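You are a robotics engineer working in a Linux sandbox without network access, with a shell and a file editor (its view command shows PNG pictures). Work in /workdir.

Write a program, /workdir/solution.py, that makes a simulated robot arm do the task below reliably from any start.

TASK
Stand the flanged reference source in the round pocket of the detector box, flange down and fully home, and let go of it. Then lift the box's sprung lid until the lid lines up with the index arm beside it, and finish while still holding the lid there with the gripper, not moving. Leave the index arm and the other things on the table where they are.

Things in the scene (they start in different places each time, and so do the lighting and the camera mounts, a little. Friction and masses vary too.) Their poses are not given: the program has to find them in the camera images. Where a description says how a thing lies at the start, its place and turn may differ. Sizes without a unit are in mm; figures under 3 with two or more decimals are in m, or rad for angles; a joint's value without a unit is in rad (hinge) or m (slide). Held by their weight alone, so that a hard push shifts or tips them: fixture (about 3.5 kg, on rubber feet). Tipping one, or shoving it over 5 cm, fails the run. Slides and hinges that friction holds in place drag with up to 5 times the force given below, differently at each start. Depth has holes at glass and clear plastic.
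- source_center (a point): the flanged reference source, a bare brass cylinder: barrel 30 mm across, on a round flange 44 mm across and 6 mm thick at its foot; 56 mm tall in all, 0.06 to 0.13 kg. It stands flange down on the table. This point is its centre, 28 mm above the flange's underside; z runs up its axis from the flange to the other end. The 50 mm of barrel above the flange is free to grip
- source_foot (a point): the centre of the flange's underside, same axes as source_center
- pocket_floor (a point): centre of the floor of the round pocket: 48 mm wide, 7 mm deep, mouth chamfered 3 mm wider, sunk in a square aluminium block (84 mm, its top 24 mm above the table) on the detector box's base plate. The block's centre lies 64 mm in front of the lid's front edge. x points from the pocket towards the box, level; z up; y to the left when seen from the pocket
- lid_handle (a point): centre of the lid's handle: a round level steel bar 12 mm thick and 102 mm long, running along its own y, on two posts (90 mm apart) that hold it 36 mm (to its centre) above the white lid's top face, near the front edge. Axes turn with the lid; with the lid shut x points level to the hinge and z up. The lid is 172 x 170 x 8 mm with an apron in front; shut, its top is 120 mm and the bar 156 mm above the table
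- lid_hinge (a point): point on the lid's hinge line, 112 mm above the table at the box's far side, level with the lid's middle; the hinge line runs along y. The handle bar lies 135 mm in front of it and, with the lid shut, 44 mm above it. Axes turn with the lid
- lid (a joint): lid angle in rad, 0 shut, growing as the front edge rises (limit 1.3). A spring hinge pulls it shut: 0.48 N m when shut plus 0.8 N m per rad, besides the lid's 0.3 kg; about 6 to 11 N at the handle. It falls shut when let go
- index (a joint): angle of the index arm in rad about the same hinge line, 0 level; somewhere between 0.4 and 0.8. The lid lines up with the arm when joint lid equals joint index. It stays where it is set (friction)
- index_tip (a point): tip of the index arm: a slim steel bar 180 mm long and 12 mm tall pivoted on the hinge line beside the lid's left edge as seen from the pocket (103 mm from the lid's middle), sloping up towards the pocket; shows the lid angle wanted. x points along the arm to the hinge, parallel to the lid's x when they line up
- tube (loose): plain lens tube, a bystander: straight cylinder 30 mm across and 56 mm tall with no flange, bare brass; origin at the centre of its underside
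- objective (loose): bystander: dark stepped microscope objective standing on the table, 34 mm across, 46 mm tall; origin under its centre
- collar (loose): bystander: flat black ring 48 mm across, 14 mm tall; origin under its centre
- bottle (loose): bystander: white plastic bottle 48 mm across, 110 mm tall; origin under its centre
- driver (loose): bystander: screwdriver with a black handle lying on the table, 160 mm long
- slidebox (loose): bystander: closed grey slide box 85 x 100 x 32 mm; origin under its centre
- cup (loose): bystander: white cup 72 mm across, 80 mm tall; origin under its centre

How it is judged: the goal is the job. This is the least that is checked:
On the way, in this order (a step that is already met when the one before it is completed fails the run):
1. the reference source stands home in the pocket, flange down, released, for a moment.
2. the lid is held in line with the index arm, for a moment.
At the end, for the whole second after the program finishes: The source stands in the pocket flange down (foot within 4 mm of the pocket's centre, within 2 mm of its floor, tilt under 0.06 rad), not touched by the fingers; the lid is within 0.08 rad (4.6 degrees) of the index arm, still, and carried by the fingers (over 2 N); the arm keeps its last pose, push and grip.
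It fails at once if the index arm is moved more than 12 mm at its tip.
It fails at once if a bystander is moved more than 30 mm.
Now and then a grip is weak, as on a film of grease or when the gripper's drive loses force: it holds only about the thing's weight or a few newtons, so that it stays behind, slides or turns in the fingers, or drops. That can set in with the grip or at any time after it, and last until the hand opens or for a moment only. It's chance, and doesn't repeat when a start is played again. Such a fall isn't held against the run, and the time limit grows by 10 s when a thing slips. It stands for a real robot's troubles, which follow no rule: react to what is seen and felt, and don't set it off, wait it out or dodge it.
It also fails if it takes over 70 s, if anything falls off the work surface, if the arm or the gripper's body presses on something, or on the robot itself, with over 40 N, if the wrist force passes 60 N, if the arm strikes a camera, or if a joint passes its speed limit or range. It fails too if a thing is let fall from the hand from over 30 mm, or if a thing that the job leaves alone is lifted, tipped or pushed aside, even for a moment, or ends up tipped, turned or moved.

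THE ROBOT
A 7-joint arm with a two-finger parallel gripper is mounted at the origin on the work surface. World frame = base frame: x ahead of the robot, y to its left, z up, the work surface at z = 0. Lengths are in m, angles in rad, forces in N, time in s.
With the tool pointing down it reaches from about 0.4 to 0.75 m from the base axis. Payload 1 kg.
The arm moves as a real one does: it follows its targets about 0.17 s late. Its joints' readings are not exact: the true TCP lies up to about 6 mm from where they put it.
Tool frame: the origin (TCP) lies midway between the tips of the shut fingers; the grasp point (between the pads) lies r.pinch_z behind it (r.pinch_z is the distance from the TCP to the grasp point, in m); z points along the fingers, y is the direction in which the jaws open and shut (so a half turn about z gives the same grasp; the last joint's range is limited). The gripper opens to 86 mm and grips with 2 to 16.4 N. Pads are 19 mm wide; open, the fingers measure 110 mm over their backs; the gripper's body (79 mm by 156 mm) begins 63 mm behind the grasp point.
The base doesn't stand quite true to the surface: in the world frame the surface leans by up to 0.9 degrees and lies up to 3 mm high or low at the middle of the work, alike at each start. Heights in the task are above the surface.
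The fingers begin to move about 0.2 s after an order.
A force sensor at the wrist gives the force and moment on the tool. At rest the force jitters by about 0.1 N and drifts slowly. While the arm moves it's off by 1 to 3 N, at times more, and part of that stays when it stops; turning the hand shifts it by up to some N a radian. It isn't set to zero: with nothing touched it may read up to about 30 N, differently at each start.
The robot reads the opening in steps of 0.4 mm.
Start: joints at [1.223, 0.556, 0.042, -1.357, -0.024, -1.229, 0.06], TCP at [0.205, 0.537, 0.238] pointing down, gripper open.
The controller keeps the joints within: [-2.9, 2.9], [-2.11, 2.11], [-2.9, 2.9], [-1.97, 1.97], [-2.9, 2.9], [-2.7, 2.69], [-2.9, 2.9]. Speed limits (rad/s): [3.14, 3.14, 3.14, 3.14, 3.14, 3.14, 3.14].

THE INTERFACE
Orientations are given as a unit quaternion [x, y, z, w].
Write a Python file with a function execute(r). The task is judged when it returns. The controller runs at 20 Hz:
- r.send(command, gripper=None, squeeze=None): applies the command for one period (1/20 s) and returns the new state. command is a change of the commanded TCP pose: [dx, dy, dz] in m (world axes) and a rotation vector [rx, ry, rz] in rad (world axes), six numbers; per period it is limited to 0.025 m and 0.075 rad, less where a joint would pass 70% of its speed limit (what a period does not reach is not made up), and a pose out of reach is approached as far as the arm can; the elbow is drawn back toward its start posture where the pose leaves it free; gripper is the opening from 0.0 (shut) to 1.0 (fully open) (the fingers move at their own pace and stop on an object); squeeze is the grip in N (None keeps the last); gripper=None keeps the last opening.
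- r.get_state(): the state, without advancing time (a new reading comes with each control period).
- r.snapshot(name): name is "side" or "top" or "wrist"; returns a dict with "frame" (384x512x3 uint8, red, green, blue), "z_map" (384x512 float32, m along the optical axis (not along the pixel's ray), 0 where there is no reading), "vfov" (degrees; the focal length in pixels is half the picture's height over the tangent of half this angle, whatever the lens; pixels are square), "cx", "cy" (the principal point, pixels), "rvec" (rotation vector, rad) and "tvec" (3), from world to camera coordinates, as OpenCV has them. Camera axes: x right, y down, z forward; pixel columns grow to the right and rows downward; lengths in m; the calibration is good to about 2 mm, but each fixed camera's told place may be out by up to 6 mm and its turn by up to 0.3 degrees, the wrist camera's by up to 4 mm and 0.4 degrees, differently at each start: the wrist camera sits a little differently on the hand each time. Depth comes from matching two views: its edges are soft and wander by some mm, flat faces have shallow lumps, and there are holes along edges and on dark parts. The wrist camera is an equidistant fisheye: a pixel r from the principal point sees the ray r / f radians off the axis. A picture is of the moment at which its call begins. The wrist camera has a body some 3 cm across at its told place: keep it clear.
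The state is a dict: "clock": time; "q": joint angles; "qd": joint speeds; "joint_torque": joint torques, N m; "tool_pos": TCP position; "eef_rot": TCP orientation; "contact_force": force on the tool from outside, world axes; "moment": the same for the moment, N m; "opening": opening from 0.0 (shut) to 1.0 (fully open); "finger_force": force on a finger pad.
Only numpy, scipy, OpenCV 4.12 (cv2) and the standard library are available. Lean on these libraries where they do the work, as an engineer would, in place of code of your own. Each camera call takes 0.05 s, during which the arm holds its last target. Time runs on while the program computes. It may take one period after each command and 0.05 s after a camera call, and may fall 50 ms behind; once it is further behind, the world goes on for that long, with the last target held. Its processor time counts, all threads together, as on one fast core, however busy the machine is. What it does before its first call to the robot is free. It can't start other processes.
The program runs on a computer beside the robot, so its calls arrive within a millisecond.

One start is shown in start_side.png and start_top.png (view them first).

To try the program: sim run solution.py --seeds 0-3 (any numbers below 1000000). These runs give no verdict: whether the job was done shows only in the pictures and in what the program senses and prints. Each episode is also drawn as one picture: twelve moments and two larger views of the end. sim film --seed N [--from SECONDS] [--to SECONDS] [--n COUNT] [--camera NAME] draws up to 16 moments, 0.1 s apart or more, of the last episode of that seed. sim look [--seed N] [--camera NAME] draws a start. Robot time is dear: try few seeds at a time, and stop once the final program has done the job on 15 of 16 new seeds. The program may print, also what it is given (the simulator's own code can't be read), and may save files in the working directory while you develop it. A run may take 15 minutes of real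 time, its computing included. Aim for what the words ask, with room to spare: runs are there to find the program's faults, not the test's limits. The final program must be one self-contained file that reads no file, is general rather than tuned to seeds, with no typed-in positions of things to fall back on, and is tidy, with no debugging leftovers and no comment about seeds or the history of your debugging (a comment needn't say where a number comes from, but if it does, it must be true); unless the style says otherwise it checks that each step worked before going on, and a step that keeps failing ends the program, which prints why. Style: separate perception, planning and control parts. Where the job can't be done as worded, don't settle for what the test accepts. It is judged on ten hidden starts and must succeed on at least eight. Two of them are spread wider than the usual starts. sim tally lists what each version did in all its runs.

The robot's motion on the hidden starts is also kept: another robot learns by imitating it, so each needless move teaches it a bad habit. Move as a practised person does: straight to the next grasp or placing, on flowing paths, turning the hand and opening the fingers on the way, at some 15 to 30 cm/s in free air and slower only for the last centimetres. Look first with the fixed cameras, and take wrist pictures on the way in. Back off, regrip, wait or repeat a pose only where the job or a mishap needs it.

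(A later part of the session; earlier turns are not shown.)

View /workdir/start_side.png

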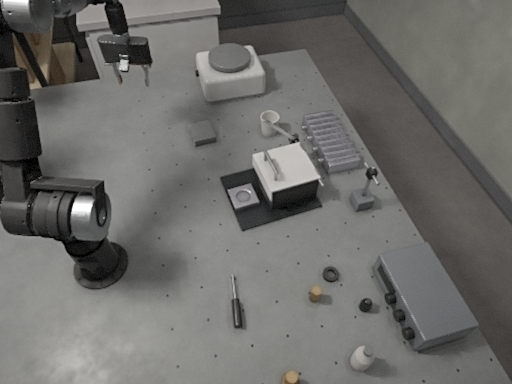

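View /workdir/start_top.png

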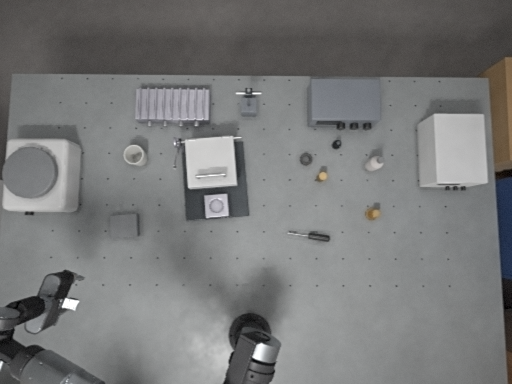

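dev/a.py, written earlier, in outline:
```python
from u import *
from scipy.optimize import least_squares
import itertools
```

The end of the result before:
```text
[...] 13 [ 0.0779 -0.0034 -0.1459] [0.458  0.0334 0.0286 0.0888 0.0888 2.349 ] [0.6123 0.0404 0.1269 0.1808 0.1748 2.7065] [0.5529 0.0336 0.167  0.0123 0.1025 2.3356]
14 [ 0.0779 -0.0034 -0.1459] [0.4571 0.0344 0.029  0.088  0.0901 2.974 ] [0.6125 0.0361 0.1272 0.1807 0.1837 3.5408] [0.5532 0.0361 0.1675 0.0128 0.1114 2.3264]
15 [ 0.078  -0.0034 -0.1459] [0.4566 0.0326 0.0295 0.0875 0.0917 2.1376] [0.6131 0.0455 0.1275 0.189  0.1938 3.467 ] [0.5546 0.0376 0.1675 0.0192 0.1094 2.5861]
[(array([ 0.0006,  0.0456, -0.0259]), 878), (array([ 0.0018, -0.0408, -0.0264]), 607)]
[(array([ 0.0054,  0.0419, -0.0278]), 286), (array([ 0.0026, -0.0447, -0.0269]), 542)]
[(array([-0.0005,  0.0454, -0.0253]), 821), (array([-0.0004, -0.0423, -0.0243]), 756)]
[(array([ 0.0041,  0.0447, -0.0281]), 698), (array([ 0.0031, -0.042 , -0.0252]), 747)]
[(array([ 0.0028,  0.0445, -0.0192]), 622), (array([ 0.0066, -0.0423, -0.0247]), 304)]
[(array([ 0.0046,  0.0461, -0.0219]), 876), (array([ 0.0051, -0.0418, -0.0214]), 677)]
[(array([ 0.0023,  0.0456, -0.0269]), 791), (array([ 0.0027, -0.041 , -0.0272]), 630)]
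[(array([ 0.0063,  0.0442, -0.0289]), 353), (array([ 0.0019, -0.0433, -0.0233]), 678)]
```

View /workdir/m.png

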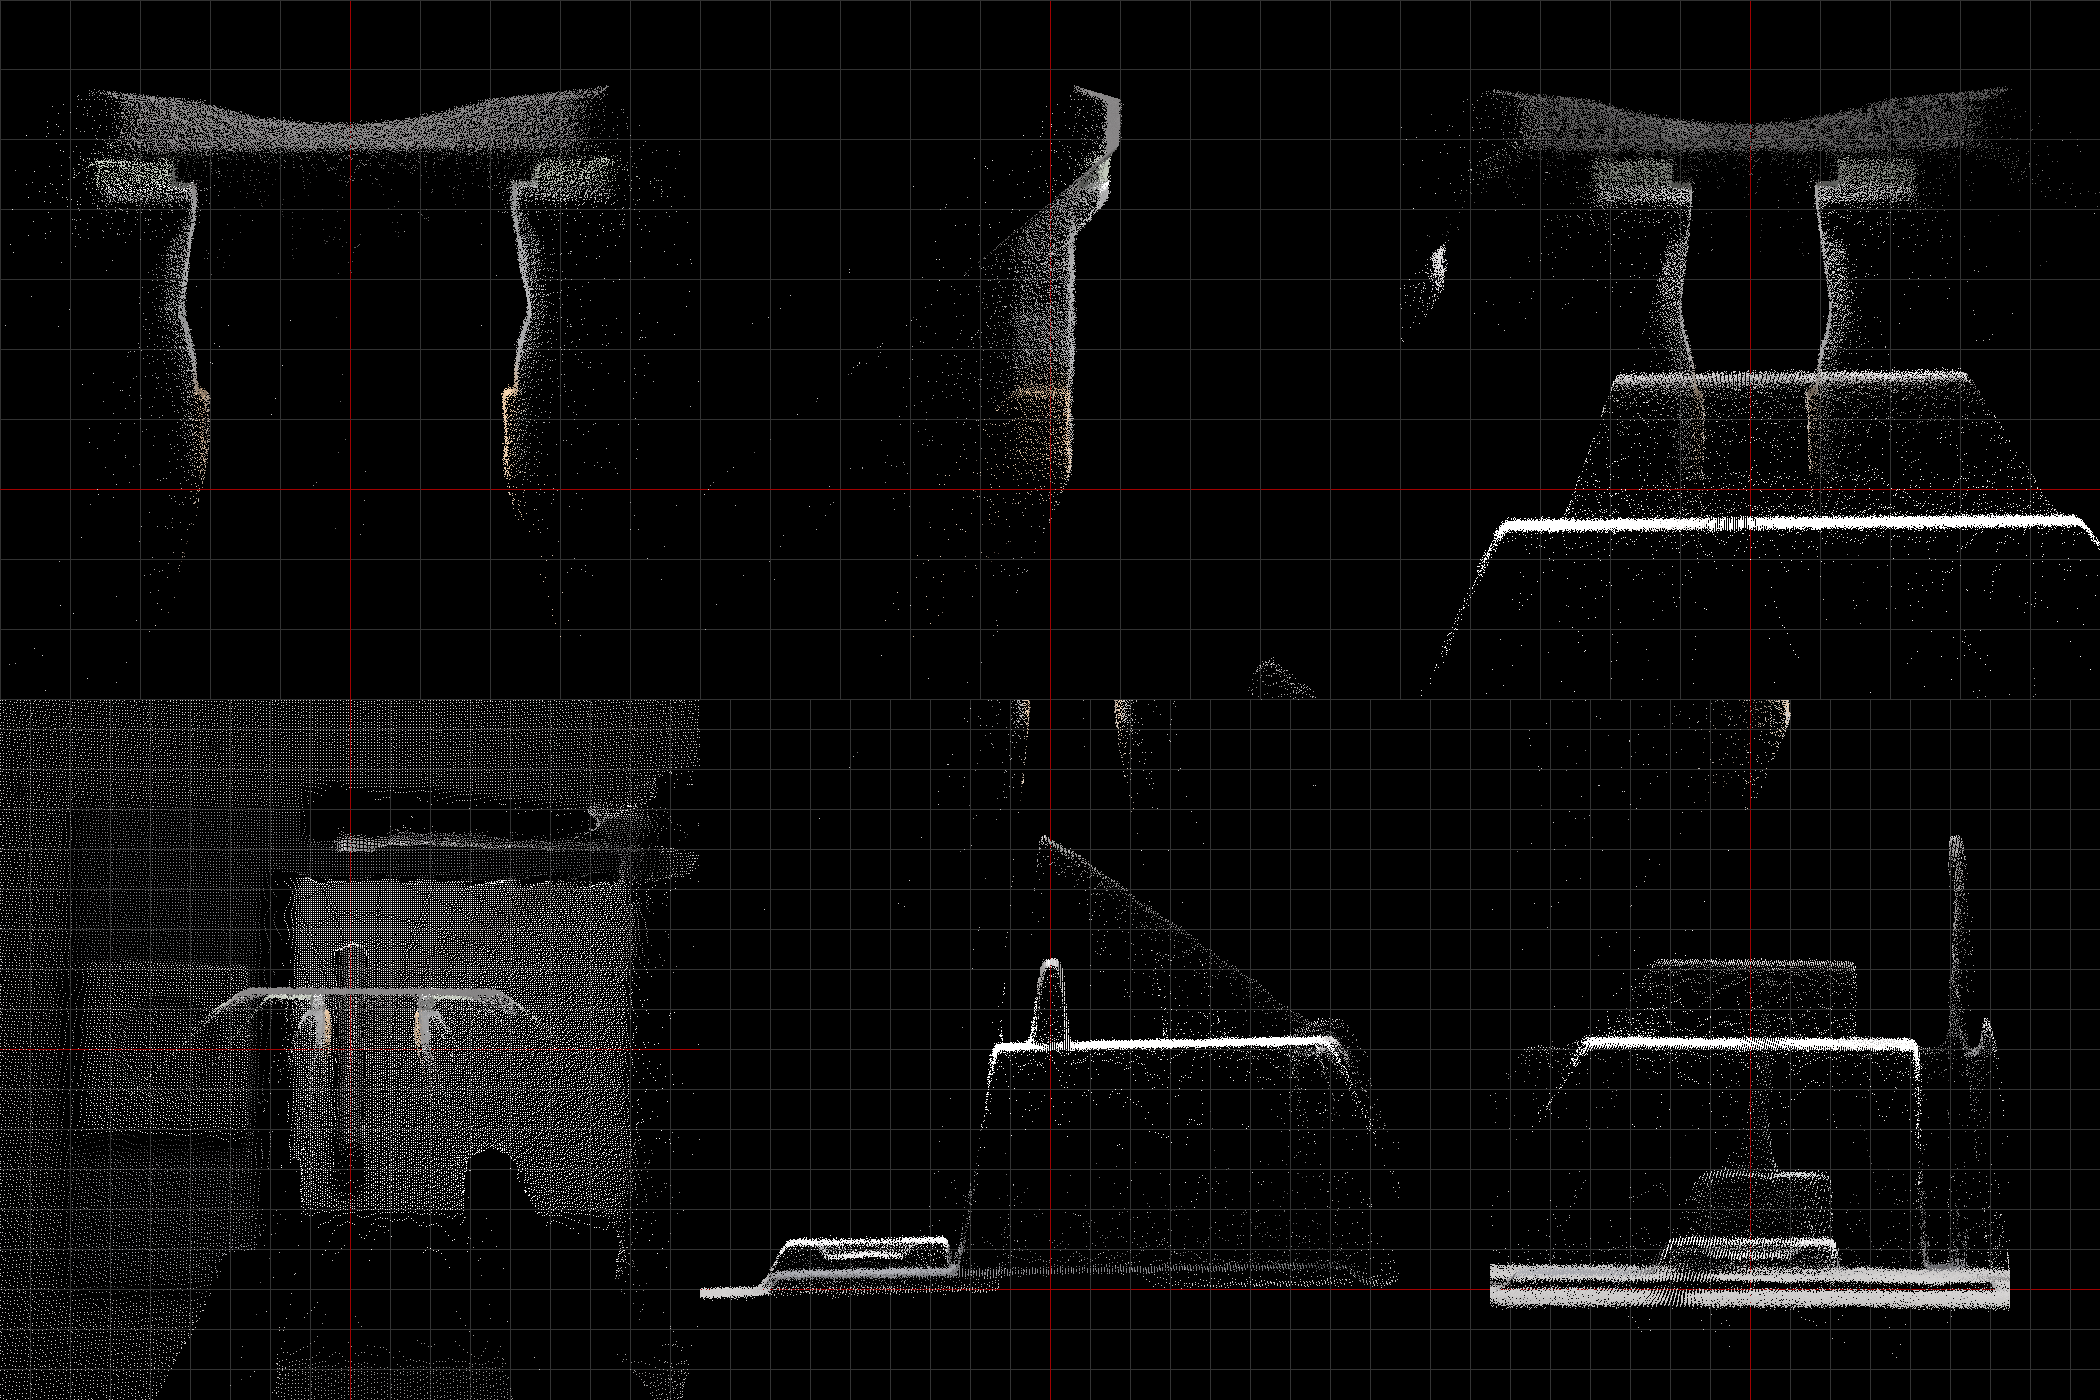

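```bash
cd /workdir/dev; cat > p1.py <<'E'
"""Stand the flanged source in the detector box's pocket, then hold the lid at the index arm.

Four parts: perception (pictures to poses), planning (poses to waypoints), control
(waypoints to commands) and the job, which orders the steps and checks each of them.
Lengths are in m, angles in rad, forces in N.
"""
from collections import deque, namedtuple

import cv2
import numpy as np
from scipy.optimize import least_squares
from scipy.spatial import ConvexHull
from scipy.spatial.transform import Rotation

cv2.setNumThreads(1)

UP = np.array([0.0, 0.0, 1.0])

# The source.
BARREL_RADIUS, SOURCE_HEIGHT = 0.015, 0.056
FLANGE_RADIUS, FLANGE_HEIGHT = 0.022, 0.006

# The box, in its own frame: origin on the table under the pocket, x to the hinge, z up.
BLOCK_HALF, BLOCK_TOP = 0.042, 0.024
POCKET_DEPTH, MOUTH_RADIUS = 0.007, 0.027
LID_FRONT, LID_LENGTH, LID_HALF_WIDTH, LID_TOP = 0.064, 0.172, 0.085, 0.120
HINGE = np.array([0.230, 0.0, 0.112])
HANDLE = HINGE + [-0.135, 0.0, 0.044]
HANDLE_RADIUS = 0.006
INDEX_Y, INDEX_LENGTH, INDEX_HALF_HEIGHT = 0.103, 0.180, 0.006
INDEX_RANGE = (0.4, 0.8)

# The hand.
FULL_OPENING, PAD_HALF_WIDTH, PAD_LENGTH = 0.086, 0.0095, 0.028
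FULL_GRIP = 16.4


class StepFailed(Exception):
    """A step of the job could not be done."""


class Frame(namedtuple("Frame", "origin axes")):
    """A rigid frame; the columns of axes are its axes in the world."""

    def to_world(self, points):
        return np.asarray(points) @ self.axes.T + self.origin

    def to_local(self, points):
        return (np.asarray(points) - self.origin) @ self.axes

    @property
    def yaw(self):
        return np.arctan2(self.axes[1, 0], self.axes[0, 0])


def turn(axis, angle):
    return Rotation.from_euler(axis, angle).as_matrix()


def unit(vector):
    return vector / np.linalg.norm(vector)


def circle(radius, height, count=24):
    angles = np.linspace(0, 2 * np.pi, count, endpoint=False)
    return np.c_[radius * np.cos(angles), radius * np.sin(angles), np.full(count, height)]


def grid(xs, ys, height):
    return np.stack(np.meshgrid(xs, ys, [height]), axis=-1).reshape(-1, 3)


# ======================================================================================
# Perception
# ======================================================================================

Source = namedtuple("Source", "foot axis flanged")


class Lens:
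    """A camera's rays: pinhole, or equidistant fisheye."""

    def __init__(self, shot, fisheye):
        rows, cols = shot["z_map"].shape
        self.fisheye = fisheye
        self.focal = rows / 2 / np.tan(np.radians(shot["vfov"]) / 2)
        self.centre = np.array([shot["cx"], shot["cy"]])
        xy = (np.dstack(np.meshgrid(np.arange(cols), np.arange(rows))) - self.centre) / self.focal
        if fisheye:
            off_axis = np.hypot(xy[..., :1], xy[..., 1:]) + 1e-9
            xy *= np.tan(off_axis) / off_axis
        self.rays = np.dstack([xy, np.ones((rows, cols))]).astype(np.float32)

    def project(self, points):
        xy = points[:, :2] / np.maximum(points[:, 2:], 1e-6)
        if self.fisheye:
            radius = np.hypot(xy[:, :1], xy[:, 1:]) + 1e-9
            xy *= np.arctan(radius) / radius
        return (xy * self.focal + self.centre).astype(np.float32)


class View:
    """One colour and depth picture, with the camera's frame in the world."""

    def __init__(self, shot, lens, shift=0.0):
        axes = cv2.Rodrigues(np.asarray(shot["rvec"], float))[0].T
        self.camera = Frame(-axes @ shot["tvec"] + shift, axes)
        self.lens, self.colour, self.depth = lens, shot["frame"], shot["z_map"]
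        self.valid = self.depth > 0
        self._cloud = lens.rays * self.depth[..., None]

    def points(self, frame=Frame(np.zeros(3), np.eye(3))):
        """Every pixel's point, in the given frame."""
        matrix = np.c_[frame.axes.T @ self.camera.axes, frame.to_local(self.camera.origin)]
        return cv2.transform(self._cloud, matrix)

    def project(self, points):
        return self.lens.project(self.camera.to_local(points))

    def solid(self, jump):
        """Pixels clear of the smeared depth along outlines."""
        spread = cv2.morphologyEx(self.depth, cv2.MORPH_GRADIENT, np.ones((3, 3), np.uint8))
        return self.valid & (spread < jump)

    def brass(self):
        hsv = cv2.cvtColor(self.colour, cv2.COLOR_RGB2HSV)
        return cv2.inRange(hsv, (8, 58, 35), (32, 255, 255)) > 0


def within(points, low, high):
    """Mask of the pixels whose points lie between two corners."""
    return cv2.inRange(points, np.array(low, float), np.array(high, float)) > 0


def blobs(mask, least):
    """Masks of the connected regions of at least so many pixels."""
    count, labels, stats, _ = cv2.connectedComponentsWithStats(mask.astype(np.uint8))
    return [labels == i for i in range(1, count) if stats[i, cv2.CC_STAT_AREA] >= least]


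def morph(mask, operation, size):
    kernel = cv2.getStructuringElement(cv2.MORPH_ELLIPSE, (size, size))
    return cv2.morphologyEx(mask.astype(np.uint8), operation, kernel) > 0


def thinned(points, count):
    return points[::max(1, len(points) // count)].astype(float)


def fit_plane(points):
    """Frame on the roughly level plane that most of the points lie in."""
    points = thinned(points, 1500)
    for _ in range(4):
        design = np.c_[points[:, :2], np.ones(len(points))]
        slope_x, slope_y, height = np.linalg.lstsq(design, points[:, 2], rcond=None)[0]
        misfit = np.abs(design @ [slope_x, slope_y, height] - points[:, 2])
        points = points[misfit <= 3.5 * np.median(misfit)]
    x, z = unit(np.array([1, 0, slope_x])), unit(np.array([-slope_x, -slope_y, 1]))
    return Frame(height * UP, np.c_[x, np.cross(z, x), z])


def in_workspace(points, low, high):
    """Mask of the pixels ahead of the robot, around its reach, between two heights."""
    radius = np.hypot(points[..., 0], points[..., 1])
    return within(points, (0, -1, low), (1, 1, high)) & (radius > 0.25) & (radius < 0.9)


def find_table(view):
    points = view.points()
    return fit_plane(points[view.valid & in_workspace(points, -0.03, 0.03)])


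def find_box(view, table):
    """Rough box frame from above: a lid-sized square at lid height, the block before it."""
    points = view.points(table)
    raised = view.valid & in_workspace(points, LID_TOP - 0.02, HANDLE[2] + 0.015)
    shapes = morph(morph(raised, cv2.MORPH_CLOSE, 5), cv2.MORPH_OPEN, 15)
    heights = np.clip(points[..., 2], 0, 2 * BLOCK_TOP)
    span = np.linspace(-0.03, 0.03, 7)
    found = []
    for shape in blobs(shapes, 800):
        lid = points[shape & raised]
        centre, size, angle = cv2.minAreaRect(np.ascontiguousarray(lid[:, :2]))
        size_misfit = np.abs(np.array(size) - LID_LENGTH).max()
        if size_misfit > 0.035:
            continue
        for yaw in np.radians(angle + np.arange(4) * 90):
            axes = turn("z", yaw)
            box = Frame(np.r_[centre, 0] - axes[:, 0] * (LID_FRONT + LID_LENGTH / 2), axes)
            pixels = view.project(table.to_world(box.to_world(grid(span, span, BLOCK_TOP))))
            block = cv2.remap(heights, pixels[None], None, cv2.INTER_NEAREST)
            local = box.to_local(lid)
            on_handle = (np.abs(local[:, :2] - HANDLE[:2]) < [0.015, 0.045]).all(axis=1)
            bump = local[on_handle, 2].mean() - np.median(local[:, 2]) if on_handle.any() else 0
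            misfit = np.abs(block - BLOCK_TOP).mean() + 0.3 * size_misfit - bump
            found.append((misfit, Frame(table.to_world(box.origin) * [1, 1, 0], axes)))
    return min(found, key=lambda item: item[0])[1] if found else None


def find_brass(view, table):
    """Rough feet of the brass things, the one with the fullest outline (a flange) first."""
    points = view.points(table)
    on_table = view.valid & in_workspace(points, -0.015, 0.1)
    tube = np.r_[circle(BARREL_RADIUS, 0), circle(BARREL_RADIUS, SOURCE_HEIGHT)]
    found = []
    for blob in blobs(morph(view.brass(), cv2.MORPH_CLOSE, 3) & morph(on_table, cv2.MORPH_DILATE, 9), 25):
        pixels = cv2.findNonZero(blob.astype(np.uint8))
        ray = view.camera.axes @ view.lens.rays[blob].mean(axis=0)
        drop = table.to_local(view.camera.origin)[2] - SOURCE_HEIGHT / 2
        foot = view.camera.origin - ray * drop / (ray @ table.axes[:, 2]) - UP * SOURCE_HEIGHT / 2
        fullness = (cv2.contourArea(cv2.convexHull(pixels))
                    / cv2.contourArea(cv2.convexHull(view.project(foot + tube))))
        if 0.3 < fullness < 2.5:
            found.append((fullness, foot * [1, 1, 0]))
    return [foot for _, foot in sorted(found, key=lambda item: -item[0])]


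def find_clutter(view, table):
    """Tops of everything that stands on the table, one point per square centimetre."""
    points = view.points(table)
    arm = morph(view.valid & (points[..., 2] > 0.2), cv2.MORPH_DILATE, 11)
    tops = points[view.valid & ~arm & in_workspace(points, 0.013, 0.2)].astype(float)
    tops[:, :2] = table.to_world(tops)[:, :2]
    tops = tops[np.argsort(-tops[:, 2])]
    return tops[np.unique(np.round(tops[:, :2] / 0.01) @ [1000, 1], return_index=True)[1]]


def find_camera_offset(view, tool):
    """How far the wrist camera sits from its told place (tool axes), from the open fingers."""
    points = view.points(tool)
    solid = view.solid(0.006)
    faces, insides = [], []
    for low, high in ((0.03, 0.07), (-0.07, -0.03)):
        finger = points[solid & within(points, (-0.02, low, -0.066), (0.02, high, -0.036))]
        if len(finger) < 100:
            return np.zeros(3)
        faces.append(np.percentile(finger[:, 0], 85))
        insides.append(np.median(finger[finger[:, 0] < np.percentile(finger[:, 0], 35), 1]))
    return np.clip([PAD_HALF_WIDTH - np.mean(faces), -np.mean(insides), 0], -0.005, 0.005)


def source_distance(points, foot, axis):
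    """Signed distance of points from the source's surface."""
    along = (points - foot) @ axis
    across = np.linalg.norm(points - foot - np.outer(along, axis), axis=1)
    distances = []
    for radius, height in ((BARREL_RADIUS, SOURCE_HEIGHT), (FLANGE_RADIUS, FLANGE_HEIGHT)):
        side, end = across - radius, np.abs(along - height / 2) - height / 2
        outside = np.hypot(np.maximum(side, 0), np.maximum(end, 0))
        distances.append(outside + np.minimum(np.maximum(side, end), 0))
    return np.minimum(*distances)


def fit_source(points, foot, axis, may_tilt):
    """Fit the source's shape to points; returns the mean misfit, the foot and the axis."""
    sideways = np.linalg.svd(axis[None])[2][1:]

    def pose(x):
        tilted = unit(axis + 30 * x[3:] @ sideways) if may_tilt else axis
        return foot + x[:3] + (axis - tilted) * SOURCE_HEIGHT / 2, tilted

    fit = least_squares(lambda x: source_distance(points, *pose(x)), np.zeros(5 if may_tilt else 3),
                        loss="soft_l1", f_scale=0.0007, x_scale=0.005, ftol=1e-3, max_nfev=15)
    return (np.abs(fit.fun).mean(), *pose(fit.x))


def measure_source(view, tool, gap, near, reach=0.04):
    """The brass cylinder whose foot is near a point, from a wrist picture; None if unseen."""
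    in_tool = np.abs(view.points(tool))
    pads = within(in_tool, (0, gap / 2 - 0.004, 0), (0.014, gap / 2 + 0.02, PAD_LENGTH + 0.012))
    points = view.points()
    brass = view.brass() & view.valid & ~pads
    brass &= within(points, near - [reach, reach, 0.04], near + [reach, reach, 0.1])
    pieces = blobs(morph(brass, cv2.MORPH_CLOSE, 7), 150)
    if not pieces:
        return None
    piece = brass & max(pieces, key=np.count_nonzero)
    surface = thinned(points[piece & view.solid(0.008)], 300)
    if len(surface) < 60:
        return None
    foot = np.r_[surface[:, :2].mean(axis=0), np.percentile(surface[:, 2], 95) - SOURCE_HEIGHT]
    best = fit_source(surface, foot, UP, False)
    tilted = fit_source(surface, best[1], UP, True)
    if tilted[0] > 0.0012:
        level = [turn("z", yaw)[:, 0] for yaw in np.arange(6) * np.pi / 3]
        centre = surface.mean(axis=0) - 0.01 * UP
        lying = [fit_source(surface, centre - axis * SOURCE_HEIGHT / 2, axis, True) for axis in level]
        tilted = min([tilted] + lying, key=lambda fit: fit[0])
    if tilted[2][2] < np.cos(0.08) and tilted[0] < 0.75 * best[0]:
        best = tilted
    misfit, foot, axis = best
    if misfit > 0.002:
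        return None
    across = np.linalg.norm(np.cross(surface - foot, axis), axis=1)
    on_flange = (across > BARREL_RADIUS + 0.003) & ((surface - foot) @ axis < 2 * FLANGE_HEIGHT)
    DBG('src',len(surface),misfit,foot,tilted,on_flange.mean())
    return Source(foot, axis, on_flange.mean() > 0.07)


def measure_pocket(view, box):
    """The box frame, shifted onto the block as a wrist picture shows it; None if unseen.

    The picture is resampled on the plane of the block's top. Depth places the block to a
    millimetre or two, and the edges of the square and of the pocket's mouth refine that.
    """
    points = view.points(box)
    inner = BLOCK_HALF - 0.004
    seen = points[view.valid & within(points, (-inner, -inner, 0.004), (inner, inner, 0.04)) & ~view.brass()]
    if len(seen) < 600:
        return None
    top = np.percentile(seen[:, 2], 75)
    top = np.median(seen[np.abs(seen[:, 2] - top) < 0.002, 2])

    cell, half, search, refine = 0.0007, 100, 26, 4
    span = np.arange(-half, half + 1) * cell
    pixels = view.project(box.to_world(grid(span, span, top))).reshape(len(span), len(span), 2)

    def flattened(picture):
        return cv2.remap(picture.astype(np.float32), pixels, None, cv2.INTER_LINEAR)

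    hidden = morph(view.valid & (points[..., 2] > top + 0.006) | view.brass(), cv2.MORPH_DILATE, 7)
    step = np.clip((flattened(points[..., 2]) - top) / POCKET_DEPTH + 0.6, -0.5, 0.5)
    step = (step * (flattened(view.valid & ~hidden) > 0.99)).astype(np.float32)
    x, y = np.meshgrid(span[search:-search], span[search:-search])
    radius, square = np.hypot(x, y), np.maximum(np.abs(x), np.abs(y))
    inset = np.minimum(BLOCK_HALF - square, radius - MOUTH_RADIUS).astype(np.float32)
    match = cv2.matchTemplate(step, np.tanh(inset / cell) * (np.abs(inset) < 0.007), cv2.TM_CCORR_NORMED)
    _, quality, _, (col, row) = cv2.minMaxLoc(match)
    if quality < 0.3 or not refine <= min(col, row) <= max(col, row) <= 2 * search - refine:
        DBG('pocket fail',quality,col,row)
        return None

    grey = flattened(cv2.cvtColor(view.colour, cv2.COLOR_RGB2GRAY))
    clear = flattened(~hidden) > 0.99
    score = 0
    for order in ((1, 0), (0, 1)):
        edges = np.sqrt(np.abs(cv2.Sobel(grey, -1, *order))) * clear
        outline = np.abs(cv2.Sobel(np.tanh(inset / cell), -1, *order))
        score = score + cv2.matchTemplate(edges, outline, cv2.TM_CCORR)
    window = score[row - refine:row + refine + 1, col - refine:col + refine + 1]
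    peak = cv2.minMaxLoc(cv2.resize(window, None, fx=5, fy=5, interpolation=cv2.INTER_CUBIC))[3]
    shift = ((np.array(peak) - 2) / 5 - refine + [col, row] - search) * cell
    DBG('pocket',quality,((np.array(peak) - 2) / 5 - refine)*cell,box.to_world(np.r_[shift, top - BLOCK_TOP]),img=(grey,step,shift/cell))
    return Frame(box.to_world(np.r_[shift, top - BLOCK_TOP]), box.axes)


def measure_handle(view, box):
    """The box frame, set on the shut lid and its handle in a wrist picture; None if unseen."""
    points = view.points(box)
    lid = points[view.valid & within(points, (LID_FRONT + 0.01, -0.07, LID_TOP - 0.012),
                                     (HINGE[0] - 0.015, 0.07, LID_TOP + 0.012))]
    if len(lid) < 2000:
        return None
    plane = fit_plane(lid)
    bar = plane.to_local(points[view.valid & within(points, HANDLE - [0.016, 0.042, 0.015],
                                                    HANDLE + [0.016, 0.042, 0.02])])
    bar = bar[np.abs(bar[:, 2] - (HANDLE[2] + HANDLE_RADIUS - LID_TOP)) < HANDLE_RADIUS]
    if len(bar) < 200 or np.ptp(bar[:, 1]) < 0.05:
        return None
    slope, x = np.polyfit(bar[:, 1], bar[:, 0], 1)
    axes = box.axes @ plane.axes @ turn("z", -np.arctan(slope))
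    handle = box.to_world(plane.to_world([x, 0, HANDLE[2] - LID_TOP]))
    return Frame(handle - axes @ HANDLE, axes)


def about_hinge(view, box, y_low, y_high, face):
    """Points of a slice across the hinge line: distance from it, angle of a face lying
    that far above it, and place in the slice (towards the pocket, up)."""
    points = view.points(Frame(box.to_world(HINGE), box.axes))
    flat = points[view.valid & within(points, (-0.19, y_low, -0.01), (0, y_high, 0.19))][:, ::2] * [-1, 1]
    distance = np.maximum(np.hypot(*flat.T), face)
    return distance, np.arctan2(flat[:, 1], flat[:, 0]) - np.arcsin(face / distance), flat


def measure_index(view, box):
    """The index arm's angle, from its top face in a wrist picture; None if unseen."""
    distance, angle, _ = about_hinge(view, box, INDEX_Y - 0.01, INDEX_Y + 0.01, INDEX_HALF_HEIGHT)
    plausible = (angle > INDEX_RANGE[0] - 0.15) & (angle < INDEX_RANGE[1] + 0.15)
    pieces = [angle[plausible & (np.abs(distance - at) < 0.005)] for at in np.arange(0.1, 0.175, 0.01)]
    tops = np.array([np.percentile(piece, 90) for piece in pieces if len(piece) >= 15])
    if len(tops) < 4 or np.median(np.abs(tops - np.median(tops))) > 0.015:
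        return None
    DBG('index',tops)
    return np.median(tops)


def measure_lid(view, box):
    """The lid's angle, from the slope of its top face in a wrist picture; None if unseen."""
    distance, angle, flat = about_hinge(view, box, 0.02, LID_HALF_WIDTH - 0.01, LID_TOP - HINGE[2])
    on_lid = (distance > 0.03) & (distance < 0.125)
    if on_lid.sum() < 500:
        return None
    on_lid &= np.abs(angle - np.median(angle[on_lid])) * distance < 0.006
    if on_lid.sum() < 500:
        return None
    return np.arctan(np.polyfit(*thinned(flat[on_lid], 1500).T, 1)[0])
E
cat > t1.py <<'E'
import pickle,time
exec(open('p1.py').read());np.set_printoptions(precision=4,suppress=True,linewidth=200,legacy='1.25')
IM=[]
def DBG(*a,img=None):
    print('    ',*a)
    if img:
        g,s,sh=img;o=[]
        for m in (g,s*200+128):
            m=cv2.cvtColor(cv2.resize(m.astype('u1'),None,fx=2,fy=2),8);c=(sh+100.25)*2
            for p in np.r_[circle(.027,0)[:,:2],grid([-.042,.042],np.linspace(-.042,.042,7),0)[:,:2],grid(np.linspace(-.042,.042,7),[-.042,.042],0)[:,:2]]: cv2.circle(m,tuple(np.round(c+p/.00035).astype(int).tolist()),1,(0,0,255),-1)
            o.append(m)
        IM.append(o[0])
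def tf(st): return Frame(st['tool_pos'],Rotation.from_quat(st['eef_rot']).as_matrix())
if __name__=='__main__':
 for i in range(8):
    d=pickle.load(open(f's{i}.pkl','rb'));t=time.process_time()
    V={n:View(d[n],Lens(d[n],n=='wrist')) for n in('top','side','wrist')}
    tb=find_table(V['top']);box=find_box(V['top'],tb);br=find_brass(V['top'],tb);cl=find_clutter(V['top'],tb);off=find_camera_offset(V['wrist'],tf(d['state']))
    print(i,box.origin,np.degrees(box.yaw),br,len(cl),off,time.process_time()-t,find_brass(V['side'],find_table(V['side'])))
    if i in(2,3):
      for j,(st,s) in enumerate(pickle.load(open(f'e{i}.pkl','rb'))['pics']):
        tool=tf(st);t=time.process_time();v=View(s,V['wrist'].lens,tool.axes@off);print('  pic',j)
        if j in (5,6,7,8):
          for b in br: t=time.process_time();measure_source(v,tool,st['opening']*.086,b);print('     t',time.process_time()-t)
        t=time.process_time();b=measure_pocket(v,box);t1=time.process_time()
        if j>9:
          h=measure_handle(v,b);print('     H',h and (h.to_world(HANDLE),h.origin,np.degrees(h.yaw),measure_index(v,h),measure_lid(v,h)),t1-t,time.process_time()-t1)
 IM=IM[-20:];cv2.imwrite('../m.png',np.vstack([np.hstack(IM[i:i+5]) for i in range(0,20,5)]))
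E
OPENBLAS_NUM_THREADS=1 python3 t1.py
```

View /workdir/m.png

```text
0 [0.4822 0.0891 0.    ] -17.120994567871122 [array([ 0.5164, -0.1224,  0.    ]), array([ 0.5869, -0.3127,  0.    ])] 1470 [ 0.0013 -0.0025  0.    ] 0.047655473000000004 [array([ 0.5103, -0.1303,  0.    ]), array([ 0.5809, -0.3113,  0.    ])]
1 [ 0.4619  0.105  -0.    ] 17.303319931030273 [array([ 0.5304, -0.3381, -0.    ]), array([ 0.5244, -0.1755, -0.    ])] 1558 [0.0013 0.0015 0.    ] 0.04125573299999996 [array([ 0.5304, -0.3571,  0.    ]), array([ 0.5257, -0.186 ,  0.    ])]
2 [0.4293 0.1103 0.    ] -13.615699768066397 [array([ 0.5651, -0.393 ,  0.    ]), array([ 0.5004, -0.2634,  0.    ])] 1441 [ 0.0031 -0.0015  0.    ] 0.03898147900000004 [array([ 0.5662, -0.3975,  0.    ]), array([ 0.5029, -0.2557,  0.    ])]
  pic 0
     pocket 0.5686510801315308 [ 0.0008 -0.002 ] [0.4254 0.1056 0.0012]
  pic 1
     pocket 0.5696267485618591 [-0.0003 -0.0011] [0.425  0.1059 0.0012]
  pic 2
     pocket 0.6166370511054993 [-0.0003 -0.0004] [0.4249 0.1052 0.0013]
  pic 3
     pocket 0.5838221311569214 [0.0003 0.0003] [0.4254 0.1051 0.0011]
  pic 4
     pocket 0.4353480339050293 [-0.0004 -0.0001] [ 0.4279  0.1033 -0.0004]
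  pic 5
     src 516 0.0006897723896184052 [ 0.5614 -0.4082  0.0085] (0.0006807699438782312, array([ 0.5612, -0.4082,  0.0086]), array([ 0.0149, -0.0077,  0.9999])) 0.4728682170542636
     t 0.014541342999999984
     src 213 0.0006993184147847382 [ 0.4936 -0.2712  0.005 ] (0.0005609696522095446, array([ 0.4955, -0.2723,  0.0047]), array([-0.0408,  0.0525,  0.9978])) 0.0
     t 0.010949116999999897
  pic 6
     src 336 0.0007212460040365604 [ 0.5605 -0.4067  0.008 ] (0.0006772381615605986, array([ 0.5607, -0.4066,  0.0079]), array([-0.0184,  0.0293,  0.9994])) 0.4791666666666667
     t 0.01034028599999992
     src 169 0.0007993406254109372 [ 0.4928 -0.2664  0.005 ] (0.0007465038062888013, array([ 0.4934, -0.2674,  0.0049]), array([-0.0137,  0.0427,  0.999 ])) 0.0
     t 0.011259196999999999
  pic 7
     src 310 0.0005787656176467607 [ 0.5597 -0.4066  0.0085] (0.0005561296810511745, array([ 0.56  , -0.4067,  0.0084]), array([-0.0088,  0.0204,  0.9998])) 0.34516129032258064
     t 0.010191775999999986
     t 0.004135125999999989
  pic 8
     src 314 0.0006918133252754409 [ 0.5594 -0.4068  0.0094] (0.000661646822909866, array([ 0.5598, -0.4071,  0.0095]), array([-0.0207,  0.0137,  0.9997])) 0.3057324840764331
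     t 0.00903324399999994
     src 313 0.0005146470124897281 [ 0.4944 -0.2692  0.0063] (0.0004994707471936935, array([ 0.4949, -0.2692,  0.0062]), array([-0.0147,  0.001 ,  0.9999])) 0.0
     t 0.009934125000000016
  pic 9
     pocket 0.40920180082321167 [-0.0015  0.002 ] [0.4262 0.1073 0.0004]
  pic 10
     pocket 0.5943989753723145 [-0.0006  0.    ] [0.424  0.1058 0.0017]
     H (array([0.5145, 0.0843, 0.1592]), array([0.4246, 0.106 , 0.0017]), -14.553934891352887, None, 0.008015857984126304) 0.011864529000000013 0.005973668999999959
  pic 11
     pocket 0.6013054251670837 [-0.0003  0.0004] [0.4256 0.1052 0.0011]
     index [0.6883 0.6881 0.6865 0.6795 0.6773 0.673  0.6725 0.6625]
     H (array([0.5152, 0.0839, 0.1589]), array([0.425 , 0.1046, 0.0015]), -14.001484943949846, 0.6784254290174042, 9.146075929114987e-05) 0.011863808999999947 0.005871308999999991
  pic 12
     pocket 0.6030247211456299 [-0.0003  0.    ] [0.4263 0.1053 0.0007]
     index [0.6813 0.6779 0.676  0.6736 0.6676 0.6682 0.6654 0.6569]
     H (array([0.5161, 0.0838, 0.1585]), array([0.4269, 0.106 , 0.0007]), -14.747902287189932, 0.6709049452558891, 0.00043653906024451137) 0.011835837999999987 0.005837219000000005
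  pic 13
     pocket 0.5760565996170044 [-0.0004  0.0003] [0.4264 0.1063 0.0002]
     index [0.6777 0.6696 0.6638 0.6677 0.6666 0.6636 0.6633 0.6551]
     H (array([0.5167, 0.0847, 0.1582]), array([0.4275, 0.1074, 0.0005]), -15.001232083661257, 0.6651851049683548, -0.0004694992977408637) 0.011515808000000072 0.005641336999999913
  pic 14
     pocket 0.6344320774078369 [-0.0003 -0.0001] [0.4266 0.1065 0.0007]
     index [0.6869 0.6773 0.6718 0.6718 0.6719 0.6685 0.6671 0.6588]
     H (array([0.5159, 0.0851, 0.1586]), array([0.4267, 0.1076, 0.0008]), -14.743737364972217, 0.671804993078264, 0.001690550854230374) 0.012155568000000061 0.006267049999999941
  pic 15
     pocket 0.6365180015563965 [-0.0001 -0.0004] [0.4255 0.1072 0.0014]
     index [0.6968 0.6893 0.6896 0.6899 0.6838 0.6812 0.6782 0.6607]
     H (array([0.5142, 0.0859, 0.1591]), array([0.4247, 0.1079, 0.0014]), -14.244297526565846, 0.6865456025948343, 0.0004676185615335539) 0.011892288999999945 0.005481488000000034
3 [0.4568 0.0403 0.    ] 1.1384187936782837 [array([ 0.475 , -0.1638,  0.    ]), array([ 0.4812, -0.3683,  0.    ])] 1543 [-0.0005 -0.0014  0.    ] 0.03326460099999995 [array([ 0.4775, -0.1654, -0.    ]), array([ 0.4845, -0.3639,  0.    ])]
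  pic 0
     pocket 0.5960214138031006 [-0.0003 -0.0007] [0.4566 0.0382 0.0052]
  pic 1
     pocket 0.611931562423706 [-0.0004 -0.001 ] [0.4572 0.0379 0.0053]
  pic 2
     pocket 0.5738592743873596 [-0.0001 -0.001 ] [0.4574 0.0372 0.0057]
  pic 3
     pocket 0.6033580899238586 [-0.0003  0.0004] [0.458  0.0365 0.006 ]
  pic 4
     pocket 0.6181015968322754 [0.0004 0.0011] [0.458  0.0358 0.0059]
  pic 5
     src 478 0.0006218605651708149 [ 0.4767 -0.1677  0.0081] (0.0006119567109238239, array([ 0.4768, -0.1677,  0.008 ]), array([-0.0107,  0.0005,  0.9999])) 0.46234309623430964
     t 0.010837506999999968
     src 344 0.00107331325348309 [ 0.4809 -0.3683  0.0099] (0.0007716815880670325, array([ 0.4802, -0.3706,  0.0104]), array([0.0198, 0.0738, 0.9971])) 0.0
     t 0.012299469000000007
     pocket 0.6252362728118896 [-0.0007  0.0011] [0.4576 0.0351 0.0057]
  pic 6
     src 580 0.0005830658536747739 [ 0.4761 -0.1677  0.008 ] (0.0005665526955716705, array([ 0.4762, -0.1676,  0.0079]), array([-0.0088,  0.016 ,  0.9998])) 0.4810344827586207
     t 0.011511837999999885
     src 565 0.0007515048144051233 [ 0.4805 -0.3697  0.0097] (0.0006725420980535471, array([ 0.4784, -0.3691,  0.0102]), array([ 0.0691, -0.0151,  0.9975])) 0.0017699115044247787
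     t 0.012382389999999965
     pocket 0.5450429320335388 [-0.0013  0.0017] [0.4571 0.035  0.0056]
  pic 7
     src 330 0.0005289238913090251 [ 0.4759 -0.1683  0.0079] (0.0005207109847360207, array([ 0.4761, -0.1683,  0.0079]), array([-0.0087,  0.0112,  0.9999])) 0.3303030303030303
     t 0.009595564999999917
     src 320 0.0007321881209782226 [ 0.48   -0.3689  0.01  ] (0.0007088676980700293, array([ 0.4803, -0.3684,  0.0098]), array([-0.0079, -0.0157,  0.9998])) 0.0
     t 0.010301825999999847
     pocket 0.5892817974090576 [-0.0013  0.0017] [0.4564 0.0349 0.0056]
  pic 8
     src 306 0.0005586171378549712 [ 0.4759 -0.1678  0.0077] (0.0005111834129657377, array([ 0.4764, -0.1676,  0.0075]), array([-0.0247, -0.0005,  0.9997])) 0.28104575163398693
     t 0.012451639000000014
     src 373 0.0008373946426488664 [ 0.4798 -0.3684 -0.0162] (0.0007942249975293788, array([ 0.4798, -0.3701, -0.0157]), array([0.0011, 0.0423, 0.9991])) 0.0
     t 0.010393646000000034
     pocket 0.5875444412231445 [-0.0011  0.0013] [0.4565 0.0352 0.0057]
  pic 9
     pocket 0.5967453122138977 [-0.0004  0.0003] [0.4572 0.0357 0.0058]
  pic 10
     pocket 0.5861780047416687 [ 0.0001 -0.0001] [0.4578 0.036  0.0058]
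     index [0.3825 0.47   0.4722 0.4697 0.4671 0.4662 0.4607 0.4533]
     H (array([0.5497, 0.0381, 0.1625]), array([0.4567, 0.0327, 0.0055]), 2.4875820060317535, 0.46664268172502277, 0.021740632018017254) 0.012729619999999997 0.007336830999999933
  pic 11
     pocket 0.5442808270454407 [-0.0003 -0.0003] [0.458  0.0365 0.0058]
     index [0.4783 0.4762 0.4738 0.4691 0.4696 0.464  0.4617 0.455 ]
     H (array([0.5508, 0.0387, 0.1628]), array([0.4574, 0.0327, 0.0059]), 2.820343837551703, 0.4693454088821694, -0.0013831445611581592) 0.013263939999999863 0.006143089000000046
  pic 12
     pocket 0.6003575325012207 [0.0003 0.0003] [0.4579 0.0357 0.0058]
     index [0.4752 0.4676 0.4654 0.4687 0.4647 0.4634 0.4617 0.4529]
     H (array([0.5507, 0.0379, 0.1626]), array([0.4574, 0.0328, 0.0057]), 2.078449985489226, 0.46508400483970963, -0.0007603123975478916) 0.012890010000000007 0.006360820000000045
  pic 13
     pocket 0.5691643357276917 [0.0006 0.0003] [0.4582 0.035  0.0055]
     index [0.4694 0.4682 0.4678 0.4693 0.4655 0.4646 0.4593 0.4527]
     H (array([0.5519, 0.0373, 0.1625]), array([0.4587, 0.031 , 0.0055]), 2.6320184128647073, 0.46665328020222213, -0.0012083230038036693) 0.012661708999999854 0.006177170000000176
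  pic 14
     pocket 0.6049661040306091 [-0.0007 -0.0004] [0.4576 0.035  0.0056]
     index [0.4742 0.4731 0.4734 0.4695 0.4652 0.4641 0.4609 0.453 ]
     H (array([0.5506, 0.0373, 0.1627]), array([0.4574, 0.0315, 0.0057]), 2.285581773251003, 0.4673728962783327, 0.0025017999727093535) 0.012202918999999923 0.005938849000000079
  pic 15
     pocket 0.6188707947731018 [ 0.     -0.0004] [0.4562 0.0349 0.0058]
     index [0.4807 0.4828 0.4792 0.476  0.4738 0.475  0.4678 0.4575]
     H (array([0.5481, 0.0372, 0.1628]), array([0.4548, 0.0313, 0.0058]), 2.36465784728166, 0.4754619441519974, 0.002578997201599849) 0.012150287999999954 0.006049970000000071
4 [ 0.4659  0.1949 -0.    ] -13.543304443359371 [array([ 0.4158, -0.0962, -0.    ]), array([ 0.4794, -0.3798,  0.    ])] 1589 [-0.001  -0.0011  0.    ] 0.03321353100000013 [array([ 0.4166, -0.1022, -0.    ]), array([ 0.4827, -0.3744, -0.    ])]
5 [ 0.4174  0.0487 -0.    ] -2.8001785278320153 [array([ 0.5566, -0.225 ,  0.    ]), array([ 0.5631, -0.3453,  0.    ])] 1568 [-0.0022 -0.0023  0.    ] 0.031662078999999954 [array([ 0.5544, -0.2354,  0.    ]), array([ 0.5621, -0.3431,  0.    ])]
6 [ 0.4565  0.0744 -0.    ] -4.504562377929702 [array([ 0.3992, -0.3206,  0.    ]), array([ 0.5441, -0.2104,  0.    ])] 1531 [ 0.0001 -0.0024  0.    ] 0.033024010000000104 [array([ 0.401 , -0.3237,  0.    ]), array([ 0.5459, -0.2034,  0.    ])]
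7 [ 0.4412  0.2145 -0.    ] -8.51710510253907 [array([ 0.5276, -0.3145,  0.    ]), array([ 0.5216, -0.2239,  0.    ])] 1532 [ 0.0003 -0.0001  0.    ] 0.033845920999999946 [array([ 0.5232, -0.3204,  0.    ]), array([ 0.5179, -0.2183,  0.    ])]
```

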